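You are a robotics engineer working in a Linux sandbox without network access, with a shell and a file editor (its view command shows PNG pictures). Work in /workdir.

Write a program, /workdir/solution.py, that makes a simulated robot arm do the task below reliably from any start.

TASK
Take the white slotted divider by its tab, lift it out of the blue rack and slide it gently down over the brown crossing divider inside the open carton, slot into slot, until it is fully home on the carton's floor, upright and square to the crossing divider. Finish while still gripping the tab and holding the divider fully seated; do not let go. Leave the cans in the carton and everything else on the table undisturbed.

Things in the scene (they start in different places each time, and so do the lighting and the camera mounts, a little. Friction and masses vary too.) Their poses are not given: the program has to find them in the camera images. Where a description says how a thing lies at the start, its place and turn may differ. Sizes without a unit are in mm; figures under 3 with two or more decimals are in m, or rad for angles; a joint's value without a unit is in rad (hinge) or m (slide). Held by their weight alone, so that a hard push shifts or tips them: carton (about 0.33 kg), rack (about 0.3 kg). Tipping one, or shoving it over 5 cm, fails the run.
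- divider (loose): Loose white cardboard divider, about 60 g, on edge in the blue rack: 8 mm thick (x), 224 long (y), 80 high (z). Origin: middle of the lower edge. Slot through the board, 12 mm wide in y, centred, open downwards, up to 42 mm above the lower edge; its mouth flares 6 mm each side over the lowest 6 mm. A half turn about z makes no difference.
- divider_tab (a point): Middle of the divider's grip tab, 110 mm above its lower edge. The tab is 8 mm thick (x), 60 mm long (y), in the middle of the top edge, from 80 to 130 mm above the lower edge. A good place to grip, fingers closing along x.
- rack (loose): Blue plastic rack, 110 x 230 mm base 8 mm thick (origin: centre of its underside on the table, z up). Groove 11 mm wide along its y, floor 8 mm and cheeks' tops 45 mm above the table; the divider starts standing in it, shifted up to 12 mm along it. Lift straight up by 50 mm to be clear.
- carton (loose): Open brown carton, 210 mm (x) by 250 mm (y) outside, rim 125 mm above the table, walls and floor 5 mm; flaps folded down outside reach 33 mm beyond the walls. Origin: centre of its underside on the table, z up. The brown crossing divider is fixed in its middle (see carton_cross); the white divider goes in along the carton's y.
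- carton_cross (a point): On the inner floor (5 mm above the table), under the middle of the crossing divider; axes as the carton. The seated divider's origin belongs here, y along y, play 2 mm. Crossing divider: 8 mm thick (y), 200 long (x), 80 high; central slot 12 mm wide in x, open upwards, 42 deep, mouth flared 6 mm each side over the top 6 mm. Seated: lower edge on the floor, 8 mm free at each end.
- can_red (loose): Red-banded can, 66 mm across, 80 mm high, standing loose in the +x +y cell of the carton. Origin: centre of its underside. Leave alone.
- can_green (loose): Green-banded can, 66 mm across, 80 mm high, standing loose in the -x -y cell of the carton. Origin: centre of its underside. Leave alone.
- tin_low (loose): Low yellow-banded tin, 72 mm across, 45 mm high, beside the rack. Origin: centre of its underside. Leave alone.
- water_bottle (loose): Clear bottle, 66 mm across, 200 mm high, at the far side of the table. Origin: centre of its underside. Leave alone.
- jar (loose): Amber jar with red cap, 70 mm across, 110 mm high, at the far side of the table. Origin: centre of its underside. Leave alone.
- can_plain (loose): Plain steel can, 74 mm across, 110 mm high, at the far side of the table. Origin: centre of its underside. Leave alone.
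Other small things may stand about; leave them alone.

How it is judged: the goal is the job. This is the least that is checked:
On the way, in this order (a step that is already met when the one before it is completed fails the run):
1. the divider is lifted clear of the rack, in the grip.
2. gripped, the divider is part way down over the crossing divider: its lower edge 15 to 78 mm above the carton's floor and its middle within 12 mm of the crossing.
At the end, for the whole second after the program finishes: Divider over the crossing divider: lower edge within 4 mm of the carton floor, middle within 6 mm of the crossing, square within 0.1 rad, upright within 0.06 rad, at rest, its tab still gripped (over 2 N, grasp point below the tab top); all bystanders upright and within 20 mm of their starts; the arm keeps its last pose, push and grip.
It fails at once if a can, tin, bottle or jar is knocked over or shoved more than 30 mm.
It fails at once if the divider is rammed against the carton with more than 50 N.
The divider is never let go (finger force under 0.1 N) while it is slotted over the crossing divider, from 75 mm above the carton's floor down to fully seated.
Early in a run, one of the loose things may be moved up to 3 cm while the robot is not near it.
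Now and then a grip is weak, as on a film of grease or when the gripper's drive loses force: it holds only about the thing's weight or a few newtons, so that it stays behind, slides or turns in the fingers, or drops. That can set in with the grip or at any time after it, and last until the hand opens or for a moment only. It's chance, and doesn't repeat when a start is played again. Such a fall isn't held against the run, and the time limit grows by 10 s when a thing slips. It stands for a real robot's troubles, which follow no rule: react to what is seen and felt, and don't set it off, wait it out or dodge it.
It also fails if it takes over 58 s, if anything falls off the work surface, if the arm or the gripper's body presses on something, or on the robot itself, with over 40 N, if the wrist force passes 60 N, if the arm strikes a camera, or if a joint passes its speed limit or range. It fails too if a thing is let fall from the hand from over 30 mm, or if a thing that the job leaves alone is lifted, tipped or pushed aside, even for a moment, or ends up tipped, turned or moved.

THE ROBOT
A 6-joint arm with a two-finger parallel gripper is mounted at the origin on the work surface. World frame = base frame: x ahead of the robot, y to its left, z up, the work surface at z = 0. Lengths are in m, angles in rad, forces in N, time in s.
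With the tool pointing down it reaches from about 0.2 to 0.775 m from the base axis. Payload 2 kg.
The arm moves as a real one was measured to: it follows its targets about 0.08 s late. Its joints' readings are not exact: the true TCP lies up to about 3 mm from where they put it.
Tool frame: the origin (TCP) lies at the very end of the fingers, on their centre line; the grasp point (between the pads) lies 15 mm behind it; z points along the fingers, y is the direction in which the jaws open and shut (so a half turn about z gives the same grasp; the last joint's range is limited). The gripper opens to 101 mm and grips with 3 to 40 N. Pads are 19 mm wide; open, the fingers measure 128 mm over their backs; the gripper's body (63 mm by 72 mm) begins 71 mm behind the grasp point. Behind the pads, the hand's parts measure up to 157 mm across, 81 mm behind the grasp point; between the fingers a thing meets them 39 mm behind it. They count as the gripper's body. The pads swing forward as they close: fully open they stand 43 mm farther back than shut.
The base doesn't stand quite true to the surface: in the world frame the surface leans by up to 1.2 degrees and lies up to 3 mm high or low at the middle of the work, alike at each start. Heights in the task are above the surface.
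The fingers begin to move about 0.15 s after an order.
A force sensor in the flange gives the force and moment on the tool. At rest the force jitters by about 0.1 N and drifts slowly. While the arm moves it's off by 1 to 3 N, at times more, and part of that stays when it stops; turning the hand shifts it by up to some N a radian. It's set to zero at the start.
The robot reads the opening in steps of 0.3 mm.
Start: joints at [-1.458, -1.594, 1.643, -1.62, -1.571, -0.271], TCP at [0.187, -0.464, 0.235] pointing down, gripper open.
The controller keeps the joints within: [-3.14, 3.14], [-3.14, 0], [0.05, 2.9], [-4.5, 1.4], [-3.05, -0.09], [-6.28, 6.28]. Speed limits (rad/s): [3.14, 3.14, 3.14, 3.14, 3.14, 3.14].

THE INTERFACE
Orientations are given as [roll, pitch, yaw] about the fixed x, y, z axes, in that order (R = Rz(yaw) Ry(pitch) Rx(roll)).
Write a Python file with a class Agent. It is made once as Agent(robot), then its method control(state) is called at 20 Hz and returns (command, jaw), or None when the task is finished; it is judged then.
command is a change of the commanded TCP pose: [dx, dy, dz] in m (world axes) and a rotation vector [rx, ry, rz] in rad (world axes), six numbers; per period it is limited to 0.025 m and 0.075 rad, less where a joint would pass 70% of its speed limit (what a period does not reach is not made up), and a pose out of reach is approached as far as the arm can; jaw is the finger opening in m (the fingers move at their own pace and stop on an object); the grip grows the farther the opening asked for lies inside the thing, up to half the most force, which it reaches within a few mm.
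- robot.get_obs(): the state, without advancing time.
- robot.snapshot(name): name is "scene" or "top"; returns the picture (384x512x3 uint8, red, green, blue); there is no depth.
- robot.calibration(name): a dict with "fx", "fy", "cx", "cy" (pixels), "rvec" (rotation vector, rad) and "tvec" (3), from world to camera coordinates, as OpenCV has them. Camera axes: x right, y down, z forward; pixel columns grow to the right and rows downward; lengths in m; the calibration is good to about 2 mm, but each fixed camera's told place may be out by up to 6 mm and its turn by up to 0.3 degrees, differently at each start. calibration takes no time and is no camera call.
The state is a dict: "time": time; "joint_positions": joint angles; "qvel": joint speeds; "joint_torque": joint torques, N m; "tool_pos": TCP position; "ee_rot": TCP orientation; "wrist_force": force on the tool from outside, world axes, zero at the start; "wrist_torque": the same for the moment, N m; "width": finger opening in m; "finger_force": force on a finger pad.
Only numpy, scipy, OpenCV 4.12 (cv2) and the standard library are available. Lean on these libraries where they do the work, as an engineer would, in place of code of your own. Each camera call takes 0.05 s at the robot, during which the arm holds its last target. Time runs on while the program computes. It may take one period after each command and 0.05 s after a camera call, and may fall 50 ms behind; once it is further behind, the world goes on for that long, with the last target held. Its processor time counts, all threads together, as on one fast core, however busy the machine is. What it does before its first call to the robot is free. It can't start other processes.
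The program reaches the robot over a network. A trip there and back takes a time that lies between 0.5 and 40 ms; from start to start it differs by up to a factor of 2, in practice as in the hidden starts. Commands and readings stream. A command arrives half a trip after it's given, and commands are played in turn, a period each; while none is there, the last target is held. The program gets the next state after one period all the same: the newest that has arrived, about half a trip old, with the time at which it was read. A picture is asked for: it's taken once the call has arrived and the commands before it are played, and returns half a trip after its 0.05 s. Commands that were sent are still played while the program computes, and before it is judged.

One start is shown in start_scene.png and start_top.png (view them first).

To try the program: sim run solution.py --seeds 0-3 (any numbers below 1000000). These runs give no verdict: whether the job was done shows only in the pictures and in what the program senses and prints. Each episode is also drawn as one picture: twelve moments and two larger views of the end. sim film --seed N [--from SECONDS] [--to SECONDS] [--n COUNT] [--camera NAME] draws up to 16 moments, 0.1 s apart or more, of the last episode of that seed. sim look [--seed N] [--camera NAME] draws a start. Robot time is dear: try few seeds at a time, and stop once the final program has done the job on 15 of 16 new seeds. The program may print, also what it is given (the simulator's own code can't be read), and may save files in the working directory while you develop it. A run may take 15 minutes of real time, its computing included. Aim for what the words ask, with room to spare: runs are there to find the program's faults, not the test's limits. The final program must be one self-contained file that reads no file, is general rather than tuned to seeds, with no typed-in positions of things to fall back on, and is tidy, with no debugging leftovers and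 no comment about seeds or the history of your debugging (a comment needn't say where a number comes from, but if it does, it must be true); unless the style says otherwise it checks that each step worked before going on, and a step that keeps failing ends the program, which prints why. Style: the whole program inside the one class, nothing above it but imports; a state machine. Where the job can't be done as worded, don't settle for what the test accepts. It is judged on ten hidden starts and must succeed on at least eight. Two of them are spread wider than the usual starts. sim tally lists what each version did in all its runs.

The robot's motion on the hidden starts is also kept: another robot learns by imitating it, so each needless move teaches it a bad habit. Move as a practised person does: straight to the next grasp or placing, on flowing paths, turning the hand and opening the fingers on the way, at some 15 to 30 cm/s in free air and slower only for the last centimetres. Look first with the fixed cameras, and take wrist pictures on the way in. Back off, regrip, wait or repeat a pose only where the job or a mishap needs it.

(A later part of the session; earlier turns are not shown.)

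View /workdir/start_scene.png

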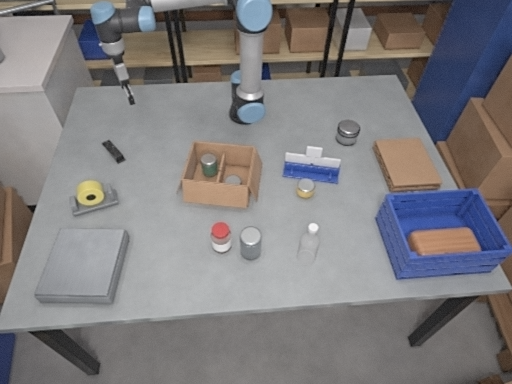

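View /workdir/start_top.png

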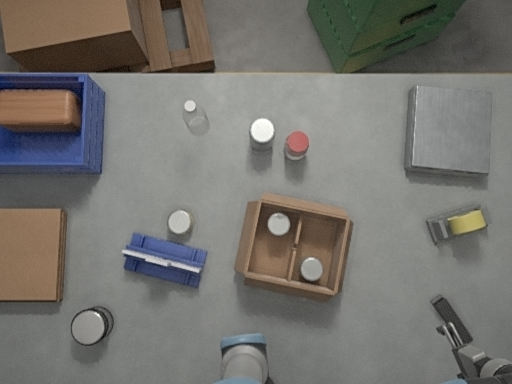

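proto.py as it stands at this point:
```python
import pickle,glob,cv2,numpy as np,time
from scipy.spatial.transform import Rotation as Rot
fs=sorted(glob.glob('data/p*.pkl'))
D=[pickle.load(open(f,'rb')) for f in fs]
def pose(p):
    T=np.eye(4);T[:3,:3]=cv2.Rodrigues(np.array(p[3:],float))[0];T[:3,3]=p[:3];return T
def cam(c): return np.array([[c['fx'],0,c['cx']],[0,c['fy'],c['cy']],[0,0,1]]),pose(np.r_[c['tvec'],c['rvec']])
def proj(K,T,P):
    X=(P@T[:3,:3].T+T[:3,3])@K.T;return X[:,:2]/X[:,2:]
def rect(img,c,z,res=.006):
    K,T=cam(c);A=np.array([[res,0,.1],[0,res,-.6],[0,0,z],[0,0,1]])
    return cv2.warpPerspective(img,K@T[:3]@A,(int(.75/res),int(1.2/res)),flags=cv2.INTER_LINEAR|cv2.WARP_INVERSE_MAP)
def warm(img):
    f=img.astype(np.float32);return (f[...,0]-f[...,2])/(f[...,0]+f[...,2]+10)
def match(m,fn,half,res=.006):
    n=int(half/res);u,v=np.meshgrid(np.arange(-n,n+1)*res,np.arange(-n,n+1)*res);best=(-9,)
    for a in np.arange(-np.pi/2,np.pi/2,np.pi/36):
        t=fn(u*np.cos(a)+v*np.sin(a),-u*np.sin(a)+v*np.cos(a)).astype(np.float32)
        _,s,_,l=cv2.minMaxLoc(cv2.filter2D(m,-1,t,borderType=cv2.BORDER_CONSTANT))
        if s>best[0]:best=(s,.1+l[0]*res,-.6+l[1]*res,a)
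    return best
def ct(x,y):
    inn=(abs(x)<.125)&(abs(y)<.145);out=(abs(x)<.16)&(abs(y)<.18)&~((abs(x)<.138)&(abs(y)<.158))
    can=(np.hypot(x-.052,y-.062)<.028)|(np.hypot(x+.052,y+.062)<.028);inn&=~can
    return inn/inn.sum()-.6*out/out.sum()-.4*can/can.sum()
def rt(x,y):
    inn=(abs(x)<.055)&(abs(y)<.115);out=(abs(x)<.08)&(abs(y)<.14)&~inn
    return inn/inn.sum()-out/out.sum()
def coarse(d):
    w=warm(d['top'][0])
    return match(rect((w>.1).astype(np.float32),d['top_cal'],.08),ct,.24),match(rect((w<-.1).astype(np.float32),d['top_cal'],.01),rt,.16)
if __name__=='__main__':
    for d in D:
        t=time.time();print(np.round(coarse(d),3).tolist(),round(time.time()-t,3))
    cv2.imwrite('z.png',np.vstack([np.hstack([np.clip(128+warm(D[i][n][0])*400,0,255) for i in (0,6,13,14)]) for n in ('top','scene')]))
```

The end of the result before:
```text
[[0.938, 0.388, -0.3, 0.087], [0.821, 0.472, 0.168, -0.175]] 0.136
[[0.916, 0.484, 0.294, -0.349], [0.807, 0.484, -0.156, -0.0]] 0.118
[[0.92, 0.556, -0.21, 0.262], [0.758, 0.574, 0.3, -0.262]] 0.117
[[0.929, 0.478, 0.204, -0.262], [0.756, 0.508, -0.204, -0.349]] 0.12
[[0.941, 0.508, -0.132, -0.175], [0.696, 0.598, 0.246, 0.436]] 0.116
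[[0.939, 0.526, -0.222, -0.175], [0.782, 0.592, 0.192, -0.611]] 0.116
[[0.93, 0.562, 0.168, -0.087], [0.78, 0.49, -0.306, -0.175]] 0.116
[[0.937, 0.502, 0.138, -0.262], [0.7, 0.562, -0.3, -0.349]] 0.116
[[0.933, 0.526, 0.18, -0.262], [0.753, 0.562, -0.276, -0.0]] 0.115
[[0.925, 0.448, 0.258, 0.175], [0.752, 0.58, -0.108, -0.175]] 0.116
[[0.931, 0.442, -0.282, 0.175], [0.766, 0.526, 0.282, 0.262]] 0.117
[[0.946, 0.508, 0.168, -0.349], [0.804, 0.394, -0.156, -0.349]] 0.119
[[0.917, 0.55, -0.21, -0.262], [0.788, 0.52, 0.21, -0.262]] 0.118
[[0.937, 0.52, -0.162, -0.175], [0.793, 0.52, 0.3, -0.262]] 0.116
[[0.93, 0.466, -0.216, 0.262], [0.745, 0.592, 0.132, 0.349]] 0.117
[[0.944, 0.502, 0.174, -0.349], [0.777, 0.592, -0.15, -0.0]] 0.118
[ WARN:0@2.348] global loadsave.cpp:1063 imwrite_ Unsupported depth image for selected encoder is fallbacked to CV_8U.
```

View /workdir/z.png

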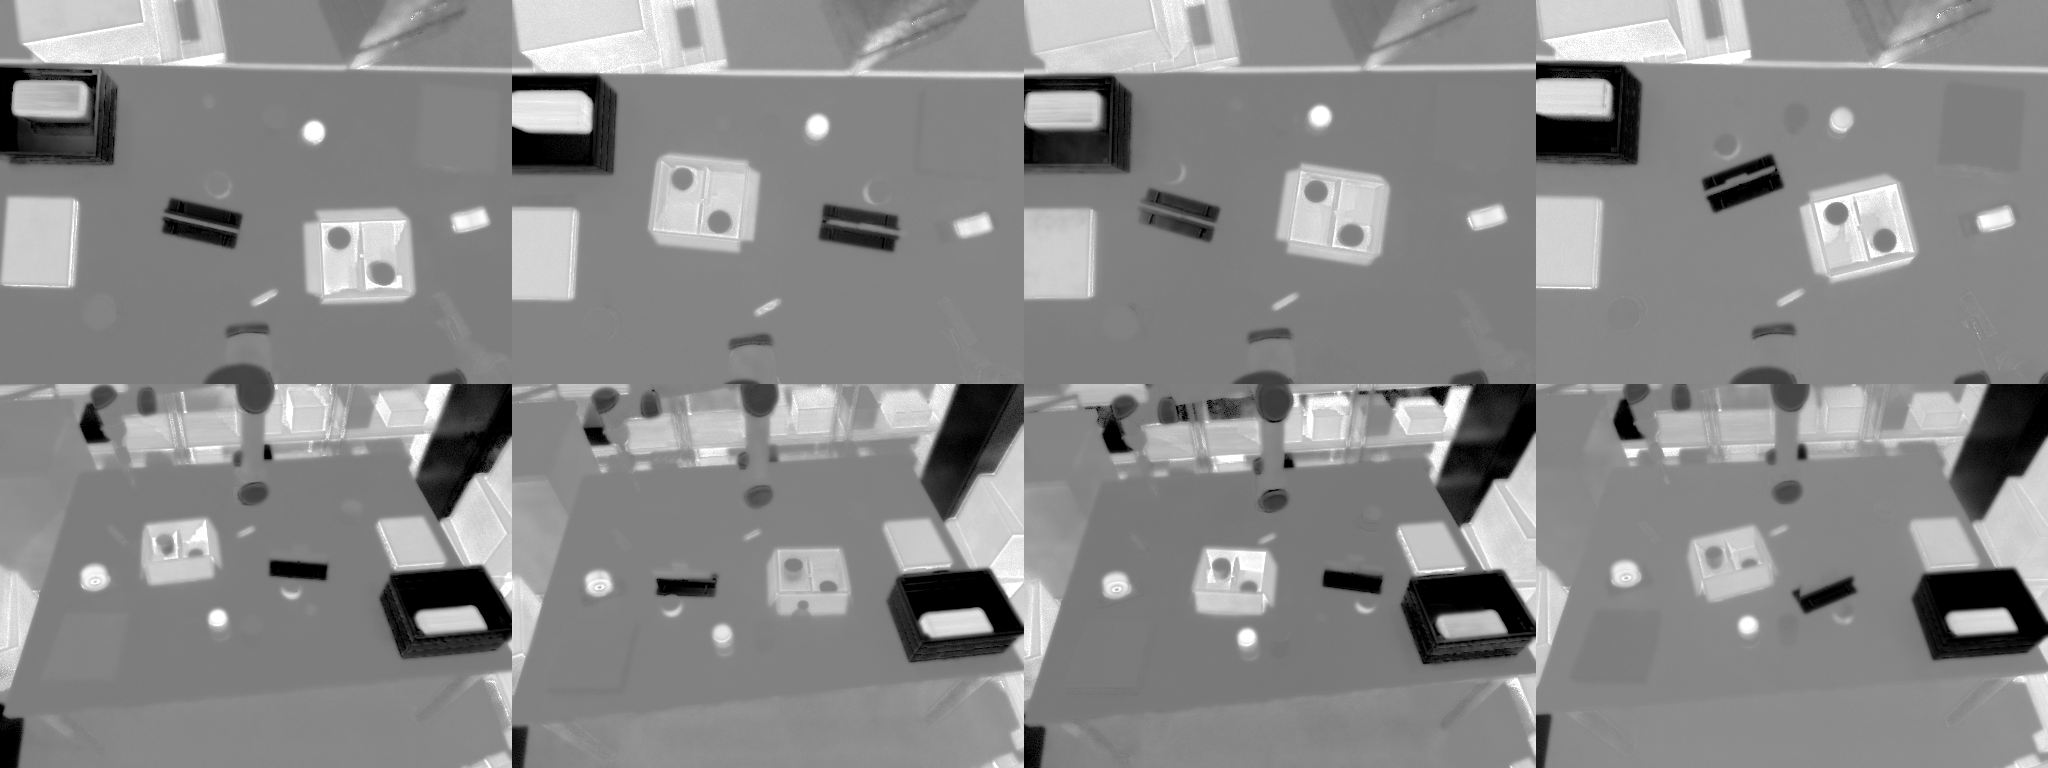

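```bash
cd /workdir; cat > ov.py <<'E'
from proto import *
from scipy.optimize import least_squares
# hand-picked corners in the zoomed pictures, to get the flap's shape
def px(u,v,x,y): return ((u+.5)/7-.5+x,(v+.5)/7-.5+y)
for i,top,scene in ((13,[(240,150),[((1,1,1),(247,130)),((1,-1,1),(858,222)),((-1,-1,1),(795,738)),((-1,1,1),(168,648)),((1,1,'x'),(260,90)),((1,1,'y'),(155,160)),((-1,1,'y'),(87,615)),((-1,1,'x'),(160,718)),((-1,-1,'x'),(735,805))]],
   [(140,135),[((-1,-1,1),(285,1110-910)),((-1,1,1),(727,1125-910)),((1,1,1),(697,1433-910)),((1,-1,1),(203,1408-910)),((1,1,'y'),(765,1527-910)),((-1,1,'y'),(793,1240-910)),((1,-1,'y'),(180,1503-910)),((1,1,'x'),(688,1580-910)),((1,-1,'x'),(228,1555-910))]]),):
    def res(p):
        r=[]
        for k,(n,(o,L)) in enumerate((('top',top),('scene',scene))):
            K,T=cam(D[i][n+'_cal']);B=pose([p[3*k],p[3*k+1],0,0,0,p[3*k+2]])
            for (a,b,t),uv in L:
                P={1:(a*.105,b*.125,.125),'x':(a*p[6],b*p[7],p[8]),'y':(a*p[9],b*p[10],p[11])}[t]
                r+=list(proj(K,T@B,np.array([P]))[0]-px(*uv,*o))
        return r
    s=least_squares(res,[.52,-.16,-.17]*2+[.138,.125,.03,.105,.158,.03]);print(s.x.round(4),s.fun.round(1))
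E
python3 ov.py
```

```text
[ 0.5212 -0.1715 -0.1603  0.5154 -0.1702 -0.1661  0.1383  0.1229  0.0402
  0.1008  0.1604  0.0349] [ 0.3  0.3 -0.2  0.1 -0.7 -0.1  0.8 -0.6 -0.6 -0.3  0.4  0.2  0.3  0.5
  0.3  0.  -0.6 -0.  -0.1  0.2  0.1  0.5 -0.6 -0.5  0.5  0.   0.3  0.1
 -0.   0.4 -0.6 -0.4  0.4 -0.4  0.   0.1]
```

```bash
cd /workdir; cat > rec.py <<'E'
# data-gathering run: rough single-camera perception, stops for pictures
import numpy as np, cv2, pickle, os
from scipy.spatial.transform import Rotation as Rot
exec(open('/workdir/proto.py').read().split("if __name__")[0].replace("D=[pickle","#").replace("fs=sorted","#"))
class Agent:
    def __init__(s, robot):
        s.r=robot; s.g=None; s.shots=[]; s.log=[]
    def shot(s,tag):
        d={'tag':tag}
        for n in ('scene','top'):
            d[n]=[s.r.snapshot(n)]; d[n+'_cal']=s.r.calibration(n)
        d['st']=s.r.get_obs(); s.shots.append(d); return d
    def go(s,p,yaw,T,jaw):
        p0,y0=s.p.copy(),s.y;n=int(T*20)
        for i in range(1,n+1):
            u=i/n;u=u*u*(3-2*u);q=p0+(np.array(p)-p0)*u;y=y0+(yaw-y0)*u
            c=np.r_[q-s.p,0,0,y-s.y];s.p,s.y=q,y
            yield c,jaw
        for i in range(6): yield np.zeros(6),jaw
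    def run(s):
        s.p=s.st['tool_pos'].copy();s.y=s.st['ee_rot'][2]
        d=s.shot('start');c,r=coarse(d)
        yr,yc=r[3]-np.pi/2,c[3]-np.pi/2
        yield from s.go((r[1],r[2],.19),yr,3,.04);s.shot('pre')
        yield from s.go((r[1],r[2],.155),yr,.6,.04);s.shot('pre2')
        yield from s.go((r[1],r[2],.098),yr,1,.04);s.shot('down')
        yield from s.go((r[1],r[2],.098),yr,1,0);s.shot('closed')
        yield from s.go((r[1],r[2],.16),yr,1,0);s.shot('lift')
        yield from s.go((r[1],r[2],.245),yr,1,0);s.shot('lift2')
        yield from s.go((c[1],c[2],.245),yc,2.5,0);s.shot('over')
        yield from s.go((c[1],c[2],.23),yc,.5,0);s.shot('over2')
        pickle.dump((s.shots,s.log),open('/workdir/data/r_%d.pkl'%os.getpid(),'wb'))
    def control(s, st):
        s.st=st
        s.g=s.g or s.run()
        o=next(s.g,None);s.log.append((st,s.p.copy(),s.y));return o
E
sim run rec.py --seeds 0-2; ls data pics
```

```text
seed 0: ran (15.35 s, 0.12 s of it while the program computed)
  peaks (forces smoothed over 0.04 s; joint_speed as a share of its limit): {'wrist_N': 5.23, 'joint_speed': 0.25}
seed 1: ran (15.34 s, 0.11 s of it while the program computed)
  peaks (forces smoothed over 0.04 s; joint_speed as a share of its limit): {'wrist_N': 4.54, 'joint_speed': 0.47}
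seed 2: ran (15.34 s, 0.12 s of it while the program computed)
  peaks (forces smoothed over 0.04 s; joint_speed as a share of its limit): {'wrist_N': 5.73, 'joint_speed': 0.25}
seed 0 drawn, picture: /workdir/pics/film_19_0.png
seed 1 drawn, picture: /workdir/pics/film_19_1.png
seed 2 drawn, picture: /workdir/pics/film_19_2.png
3 run
data:
p000_882.pkl
p001_883.pkl
p002_878.pkl
p003_880.pkl
p004_1711.pkl
p005_1705.pkl
p006_1710.pkl
p007_1709.pkl
p008_2513.pkl
p009_2507.pkl
p010_2510.pkl
p011_2516.pkl
p012_3307.pkl
p013_3308.pkl
p014_3313.pkl
p015_3316.pkl
r_4214.pkl
r_4216.pkl
r_4218.pkl

pics:
film_19_0.png
film_19_1.png
film_19_2.png
```

```bash
cd /workdir; cat > v3.py <<'E'
from proto import *
np.set_printoptions(precision=4,suppress=True,linewidth=200)
R=[pickle.load(open(f,'rb')) for f in sorted(glob.glob('data/r_*.pkl'))]
for k,(shots,log) in enumerate(R):
  rows=[]
  for n in ('scene','top'):
    row=[]
    for d in [shots[i] for i in (0,2,3,4,5,7)]:
        K,T=cam(d[n+'_cal']);u=proj(K,T,d['st']['tool_pos'][None])[0]
        im=cv2.getRectSubPix(d[n][0],(110,130),(round(u[0])+.5,round(u[1])+.5))
        im=cv2.resize(im[...,::-1],None,fx=6,fy=6,interpolation=cv2.INTER_CUBIC)
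        cv2.circle(im,(int((u[0]-round(u[0])+54.5)*6),int((u[1]-round(u[1])+64.5)*6)),3,(0,0,255),-1);row.append(im)
    rows+=[np.hstack(row[:3]),np.hstack(row[3:])]
  cv2.imwrite('g%d_s.png'%k,np.vstack(rows[:2]));cv2.imwrite('g%d_t.png'%k,np.vstack(rows[2:]))
for st,p,y in R[0][1][::3]: print(round(st['time'],2),(st['tool_pos']-p)*1000,st['wrist_force'].round(2),st['wrist_torque'].round(3),st['width'],round(st['finger_force'],1))
E
python3 v3.py
```

View /workdir/g0_s.png

View /workdir/g0_t.png

View /workdir/pics/film_19_0.png

```text
0.0 [-0.2446 -0.2535  0.0371] [0. 0. 0.] [-0.    -0.001  0.001] 0.10082 0.0
0.37 [-3.0809 -3.1931  0.4506] [-0.68 -0.19  0.12] [-0.044  0.04  -0.009] 0.10082 0.0
0.52 [-6.3005 -6.5227  0.9132] [-0.46 -0.37 -0.62] [-0.028  0.051  0.011] 0.09002800000000001 0.0
0.67 [-9.1233 -9.4698  1.3503] [-0.78 -0.04  0.23] [-0.021  0.04   0.01 ] 0.071852 0.0
0.82 [-11.5727 -12.0317   1.7338] [-1.39 -0.42  0.4 ] [-0.033  0.043 -0.   ] 0.047144000000000005 0.0
0.97 [-13.645  -14.2069   2.0594] [-1.05 -0.87 -0.81] [-0.032  0.016 -0.001] 0.040044 0.0
1.12 [-15.347  -15.9988   2.333 ] [-0.8   0.27 -0.31] [-0.033  0.028 -0.011] 0.040044 0.0
1.27 [-16.6829 -17.4043   2.5408] [-0.28 -0.12 -0.12] [-0.024  0.017 -0.009] 0.040044 0.0
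1.42 [-17.6492 -18.4262   2.6976] [-0.32 -0.21 -1.  ] [-0.022  0.012 -0.002] 0.040044 0.0
1.57 [-18.2514 -19.0575   2.7909] [-0.39 -0.27 -0.18] [-0.011  0.01  -0.02 ] 0.040044 0.0
1.72 [-18.4565 -19.3491   2.8939] [ 1.25  0.82 -0.4 ] [-0.026 -0.018 -0.006] 0.040044 0.0
1.87 [-18.3469 -19.1721   2.8123] [ 1.15 -0.35 -0.29] [-0.009 -0.03   0.004] 0.040044 0.0
2.02 [-17.8457 -18.6437   2.7145] [ 0.82 -0.51  0.06] [ 0.002 -0.031 -0.003] 0.040044 0.0
2.17 [-16.9722 -17.7211   2.6056] [ 0.6  -0.44 -0.56] [ 0.011 -0.054 -0.009] 0.040044 0.0
2.32 [-15.7339 -16.4134   2.4142] [0.98 0.25 0.95] [-0.014 -0.047 -0.004] 0.040044 0.0
2.47 [-14.123  -14.7173   2.1621] [ 1.52 -0.28 -0.08] [ 0.008 -0.059 -0.007] 0.040044 0.0
2.62 [-12.1381 -12.6351   1.8544] [ 1.57 -0.67 -0.29] [ 0.011 -0.083  0.006] 0.040044 0.0
2.77 [ -9.7812 -10.1692   1.4889] [ 2.41  0.55 -1.01] [ 0.014 -0.072 -0.005] 0.040044 0.0
2.92 [-7.0522 -7.3041  1.0628] [ 2.53 -0.42 -0.44] [ 0.007 -0.093 -0.01 ] 0.040044 0.0
3.07 [-3.9503 -4.0662  0.5865] [ 2.34 -0.49 -0.15] [-0.006 -0.116 -0.018] 0.040044 0.0
3.22 [-0.7272 -0.7067  0.0864] [ 1.91 -1.09  0.25] [-0.003 -0.092 -0.002] 0.040044 0.0
3.37 [-0.0047  0.0155 -0.0176] [ 1.47 -1.24  0.21] [-0.015 -0.051 -0.006] 0.040044 0.0
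3.52 [0.0045 0.0024 0.6899] [ 1.32 -0.96 -0.  ] [-0.022 -0.057  0.002] 0.040044 0.0
3.77 [ 0.0583 -0.0326  7.2115] [ 1.75 -1.18  0.69] [-0.029 -0.066 -0.008] 0.040044 0.0
3.92 [ 0.0847 -0.0499 10.703 ] [ 1.37 -0.26  0.1 ] [-0.018 -0.048 -0.01 ] 0.040044 0.0
4.08 [-0.     -0.0016  8.6045] [ 2.21 -0.9   0.47] [-0.03  -0.059  0.003] 0.040044 0.0
4.22 [-0.1004  0.0639  1.7981] [ 2.53 -1.13 -0.1 ] [-0.015 -0.094 -0.001] 0.040044 0.0
4.38 [-0.0445  0.0275 -0.0355] [ 2.04 -0.72 -0.23] [-0.02  -0.06   0.001] 0.040044 0.0
4.53 [-0.0002 -0.0015  0.4103] [ 1.94 -0.54 -0.24] [-0.036 -0.068 -0.002] 0.040044 0.0
4.78 [ 0.0712 -0.0411  4.8194] [ 1.74 -1.21  0.39] [-0.031 -0.052  0.011] 0.040044 0.0
4.92 [ 0.0743 -0.0431  8.6016] [ 2.17 -0.36  0.5 ] [-0.015 -0.065  0.007] 0.040044 0.0
5.08 [ 0.0534 -0.0295 10.4379] [ 1.99 -1.41 -0.18] [-0.048 -0.054  0.012] 0.040044 0.0
5.22 [ 0.0218 -0.0088 10.3343] [ 2.73 -1.17  0.37] [-0.008 -0.092 -0.001] 0.040044 0.0
5.38 [-0.0143  0.0077  8.3122] [ 1.89 -0.25  0.34] [-0.011 -0.072  0.007] 0.040044 0.0
5.53 [-0.0591  0.0369  4.363 ] [ 1.99 -1.18  0.36] [-0.04  -0.084  0.001] 0.040044 0.0
5.67 [-0.082   0.0519  0.2889] [ 2.39 -0.76  0.14] [-0.009 -0.071  0.005] 0.040044 0.0
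5.83 [-0.0103  0.0051 -0.0185] [ 2.1  -0.83  0.07] [-0.032 -0.066 -0.013] 0.040044 0.0
6.08 [-0.0032  0.0005 -0.0028] [ 2.19 -0.7   0.02] [-0.022 -0.089  0.011] 0.040044 0.0
6.23 [ 0.0017 -0.0027  0.0027] [ 2.08 -0.8   0.14] [-0.031 -0.076 -0.008] 0.034932000000000005 0.0
6.38 [ 0.0017 -0.0027  0.0027] [ 1.34 -0.82  0.27] [-0.033  0.117  0.007] 0.015904 0.1
6.53 [ 0.1017 -0.0894  0.1866] [ 2.17 -1.17  2.09] [-0.058 -0.136 -0.025] 0.007384000000000001 17.3
6.68 [ 0.128  -0.0922  0.1804] [ 2.15 -1.    2.13] [-0.017 -0.075  0.004] 0.007384000000000001 17.4
6.83 [ 0.1253 -0.0857  0.1749] [ 1.63 -0.68  2.4 ] [-0.021 -0.074 -0.015] 0.007384000000000001 17.4
6.98 [ 0.1271 -0.0798  0.1749] [ 1.87 -0.8   2.33] [-0.015 -0.052 -0.01 ] 0.007384000000000001 17.4
7.13 [ 0.1253 -0.0857  0.1749] [ 1.8  -0.88  2.1 ] [-0.026 -0.081 -0.003] 0.007384000000000001 17.4
7.28 [ 0.1253 -0.0857  0.1749] [ 2.08 -0.7   2.37] [-0.033 -0.073 -0.009] 0.007384000000000001 17.4
7.53 [-0.0239  0.0213 -3.4019] [ 2.21 -0.36 -0.98] [-0.013 -0.082 -0.003] 0.007384000000000001 16.9
7.68 [-0.1351  0.0795 -8.2952] [ 1.44 -0.61 -1.34] [-0.035 -0.067  0.004] 0.007384000000000001 16.9
7.83 [ -0.0861   0.0546 -10.992 ] [ 2.04 -0.31 -1.08] [-0.014 -0.087 -0.016] 0.007384000000000001 16.9
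7.98 [ -0.0414   0.0254 -11.5861] [ 1.38 -0.97 -1.24] [-0.019 -0.056  0.005] 0.007384000000000001 17.0
8.13 [ -0.0013   0.0063 -10.0807] [ 1.74 -0.99 -1.42] [-0.034 -0.075 -0.007] 0.007384000000000001 17.0
8.28 [ 0.0268 -0.0121 -6.4743] [ 2.15 -0.52 -1.11] [-0.018 -0.055  0.014] 0.007384000000000001 17.0
8.43 [ 0.0531 -0.0292 -1.2604] [ 1.54 -1.09 -0.76] [-0.017 -0.069 -0.006] 0.007384000000000001 17.0
8.58 [ 0.003   0.0034 -0.0369] [ 2.21 -0.34 -1.37] [-0.033 -0.081  0.006] 0.007384000000000001 17.0
8.73 [-0.0406  0.0249 -0.6772] [ 2.32 -0.64 -1.25] [-0.032 -0.061  0.002] 0.007384000000000001 17.0
8.99 [-0.1378  0.0884 -7.2567] [ 1.83 -1.13 -1.2 ] [-0.036 -0.068  0.01 ] 0.007384000000000001 17.0
9.14 [ -0.1254   0.0755 -12.9059] [ 2.48 -0.55 -1.24] [-0.02  -0.067 -0.006] 0.007384000000000001 17.0
9.29 [ -0.0586   0.0367 -15.6325] [ 2.77 -1.   -2.2 ] [-0.055 -0.076 -0.009] 0.007384000000000001 17.0
9.44 [ -0.01     0.0002 -15.4854] [ 1.62 -0.12 -0.24] [-0.031 -0.066 -0.012] 0.007384000000000001 17.0
9.59 [  0.0327  -0.0159 -12.4655] [ 2.87 -0.94 -0.48] [-0.033 -0.06  -0.009] 0.007384000000000001 17.0
9.74 [ 0.0582 -0.0326 -6.5743] [ 1.81 -0.62 -0.89] [-0.02  -0.076 -0.004] 0.007384000000000001 17.0
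9.89 [ 0.0758 -0.0441 -0.4965] [ 1.42 -1.06 -0.65] [-0.04  -0.062 -0.002] 0.007384000000000001 17.0
10.04 [-0.0056  0.0091 -0.0494] [ 1.59 -0.92 -0.78] [-0.044 -0.051 -0.013] 0.007384000000000001 17.0
10.29 [-0.0321 -2.0456 -0.0708] [ 1.9  -1.24 -0.8 ] [-0.069 -0.073  0.001] 0.007384000000000001 17.0
10.44 [-0.0395 -9.0187 -0.1098] [ 1.73 -0.66 -0.93] [-0.12  -0.076  0.006] 0.007384000000000001 17.0
10.59 [ -0.028  -15.4883  -0.1245] [ 2.32 -1.37 -0.46] [-0.109 -0.081 -0.001] 0.007384000000000001 17.0
10.74 [  0.0051 -20.9592  -0.1042] [ 2.59 -2.16 -0.58] [-0.1   -0.064  0.003] 0.007384000000000001 17.0
10.89 [  0.0334 -25.452   -0.0841] [ 2.91 -2.25 -0.83] [-0.092 -0.078  0.014] 0.007384000000000001 17.0
11.04 [  0.0658 -28.9897  -0.0688] [ 2.84 -2.33 -0.31] [-0.102 -0.09  -0.01 ] 0.007384000000000001 17.0
11.19 [  0.0918 -31.5479  -0.0574] [ 1.29 -0.78 -1.44] [-0.078 -0.06   0.   ] 0.007384000000000001 17.0
11.34 [  0.1049 -33.1347  -0.0503] [ 2.08 -1.14 -1.23] [-0.062 -0.086 -0.012] 0.007384000000000001 17.0
11.49 [  0.1168 -33.7647  -0.054 ] [ 2.39 -1.01 -2.8 ] [-0.066 -0.085  0.   ] 0.007384000000000001 17.0
11.64 [  0.1118 -33.4084  -0.0347] [ 2.82 -2.56  0.98] [-0.038 -0.094 -0.007] 0.007384000000000001 17.0
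11.79 [  0.1012 -32.0861  -0.03  ] [ 2.49 -2.31 -0.87] [-0.059 -0.108 -0.015] 0.007384000000000001 17.0
11.94 [  0.0813 -29.78    -0.0296] [ 4.1  -2.28 -1.21] [-0.058 -0.1   -0.004] 0.007384000000000001 17.0
12.09 [  0.0517 -26.5002  -0.0449] [ 4.05 -1.71 -1.23] [-0.033 -0.104 -0.02 ] 0.007384000000000001 17.0
12.24 [  0.024  -22.2343  -0.0506] [ 3.37 -1.22 -1.01] [-0.011 -0.114 -0.008] 0.007384000000000001 17.0
12.39 [ -0.0062 -16.9965  -0.0767] [ 2.7  -1.41 -1.81] [-0.01  -0.103  0.003] 0.007384000000000001 17.0
12.54 [ -0.0406 -10.7766  -0.0985] [ 3.49 -1.41 -0.54] [-0.013 -0.128 -0.012] 0.007384000000000001 17.0
12.69 [-0.0672 -3.5907 -0.0557] [ 3.18 -2.05 -0.94] [ 0.017 -0.131 -0.001] 0.007384000000000001 17.0
12.84 [-0.0667 -0.0629 -0.1279] [ 3.84 -2.18 -0.7 ] [-0.045 -0.143 -0.005] 0.007384000000000001 17.0
12.99 [-0.0431  0.0013 -0.093 ] [ 3.95 -2.53 -0.52] [-0.086 -0.147  0.008] 0.007384000000000001 17.0
13.24 [-0.006  -0.0008  2.8703] [ 3.71 -2.56 -0.62] [-0.095 -0.127  0.001] 0.007384000000000001 17.0
13.39 [0.0033 0.0021 5.3555] [ 3.73 -2.22 -0.26] [-0.074 -0.124  0.005] 0.007384000000000001 17.0
13.54 [-0.0465 -0.0137  3.8145] [ 3.38 -1.44 -0.83] [-0.059 -0.122 -0.002] 0.007384000000000001 17.0
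13.69 [-0.0918 -0.028   0.2257] [ 3.76 -1.96 -0.63] [-0.067 -0.126 -0.011] 0.007384000000000001 17.0
13.84 [-0.0449 -0.0131 -0.095 ] [ 3.81 -2.24 -0.76] [-0.076 -0.142  0.001] 0.007384000000000001 17.0
```

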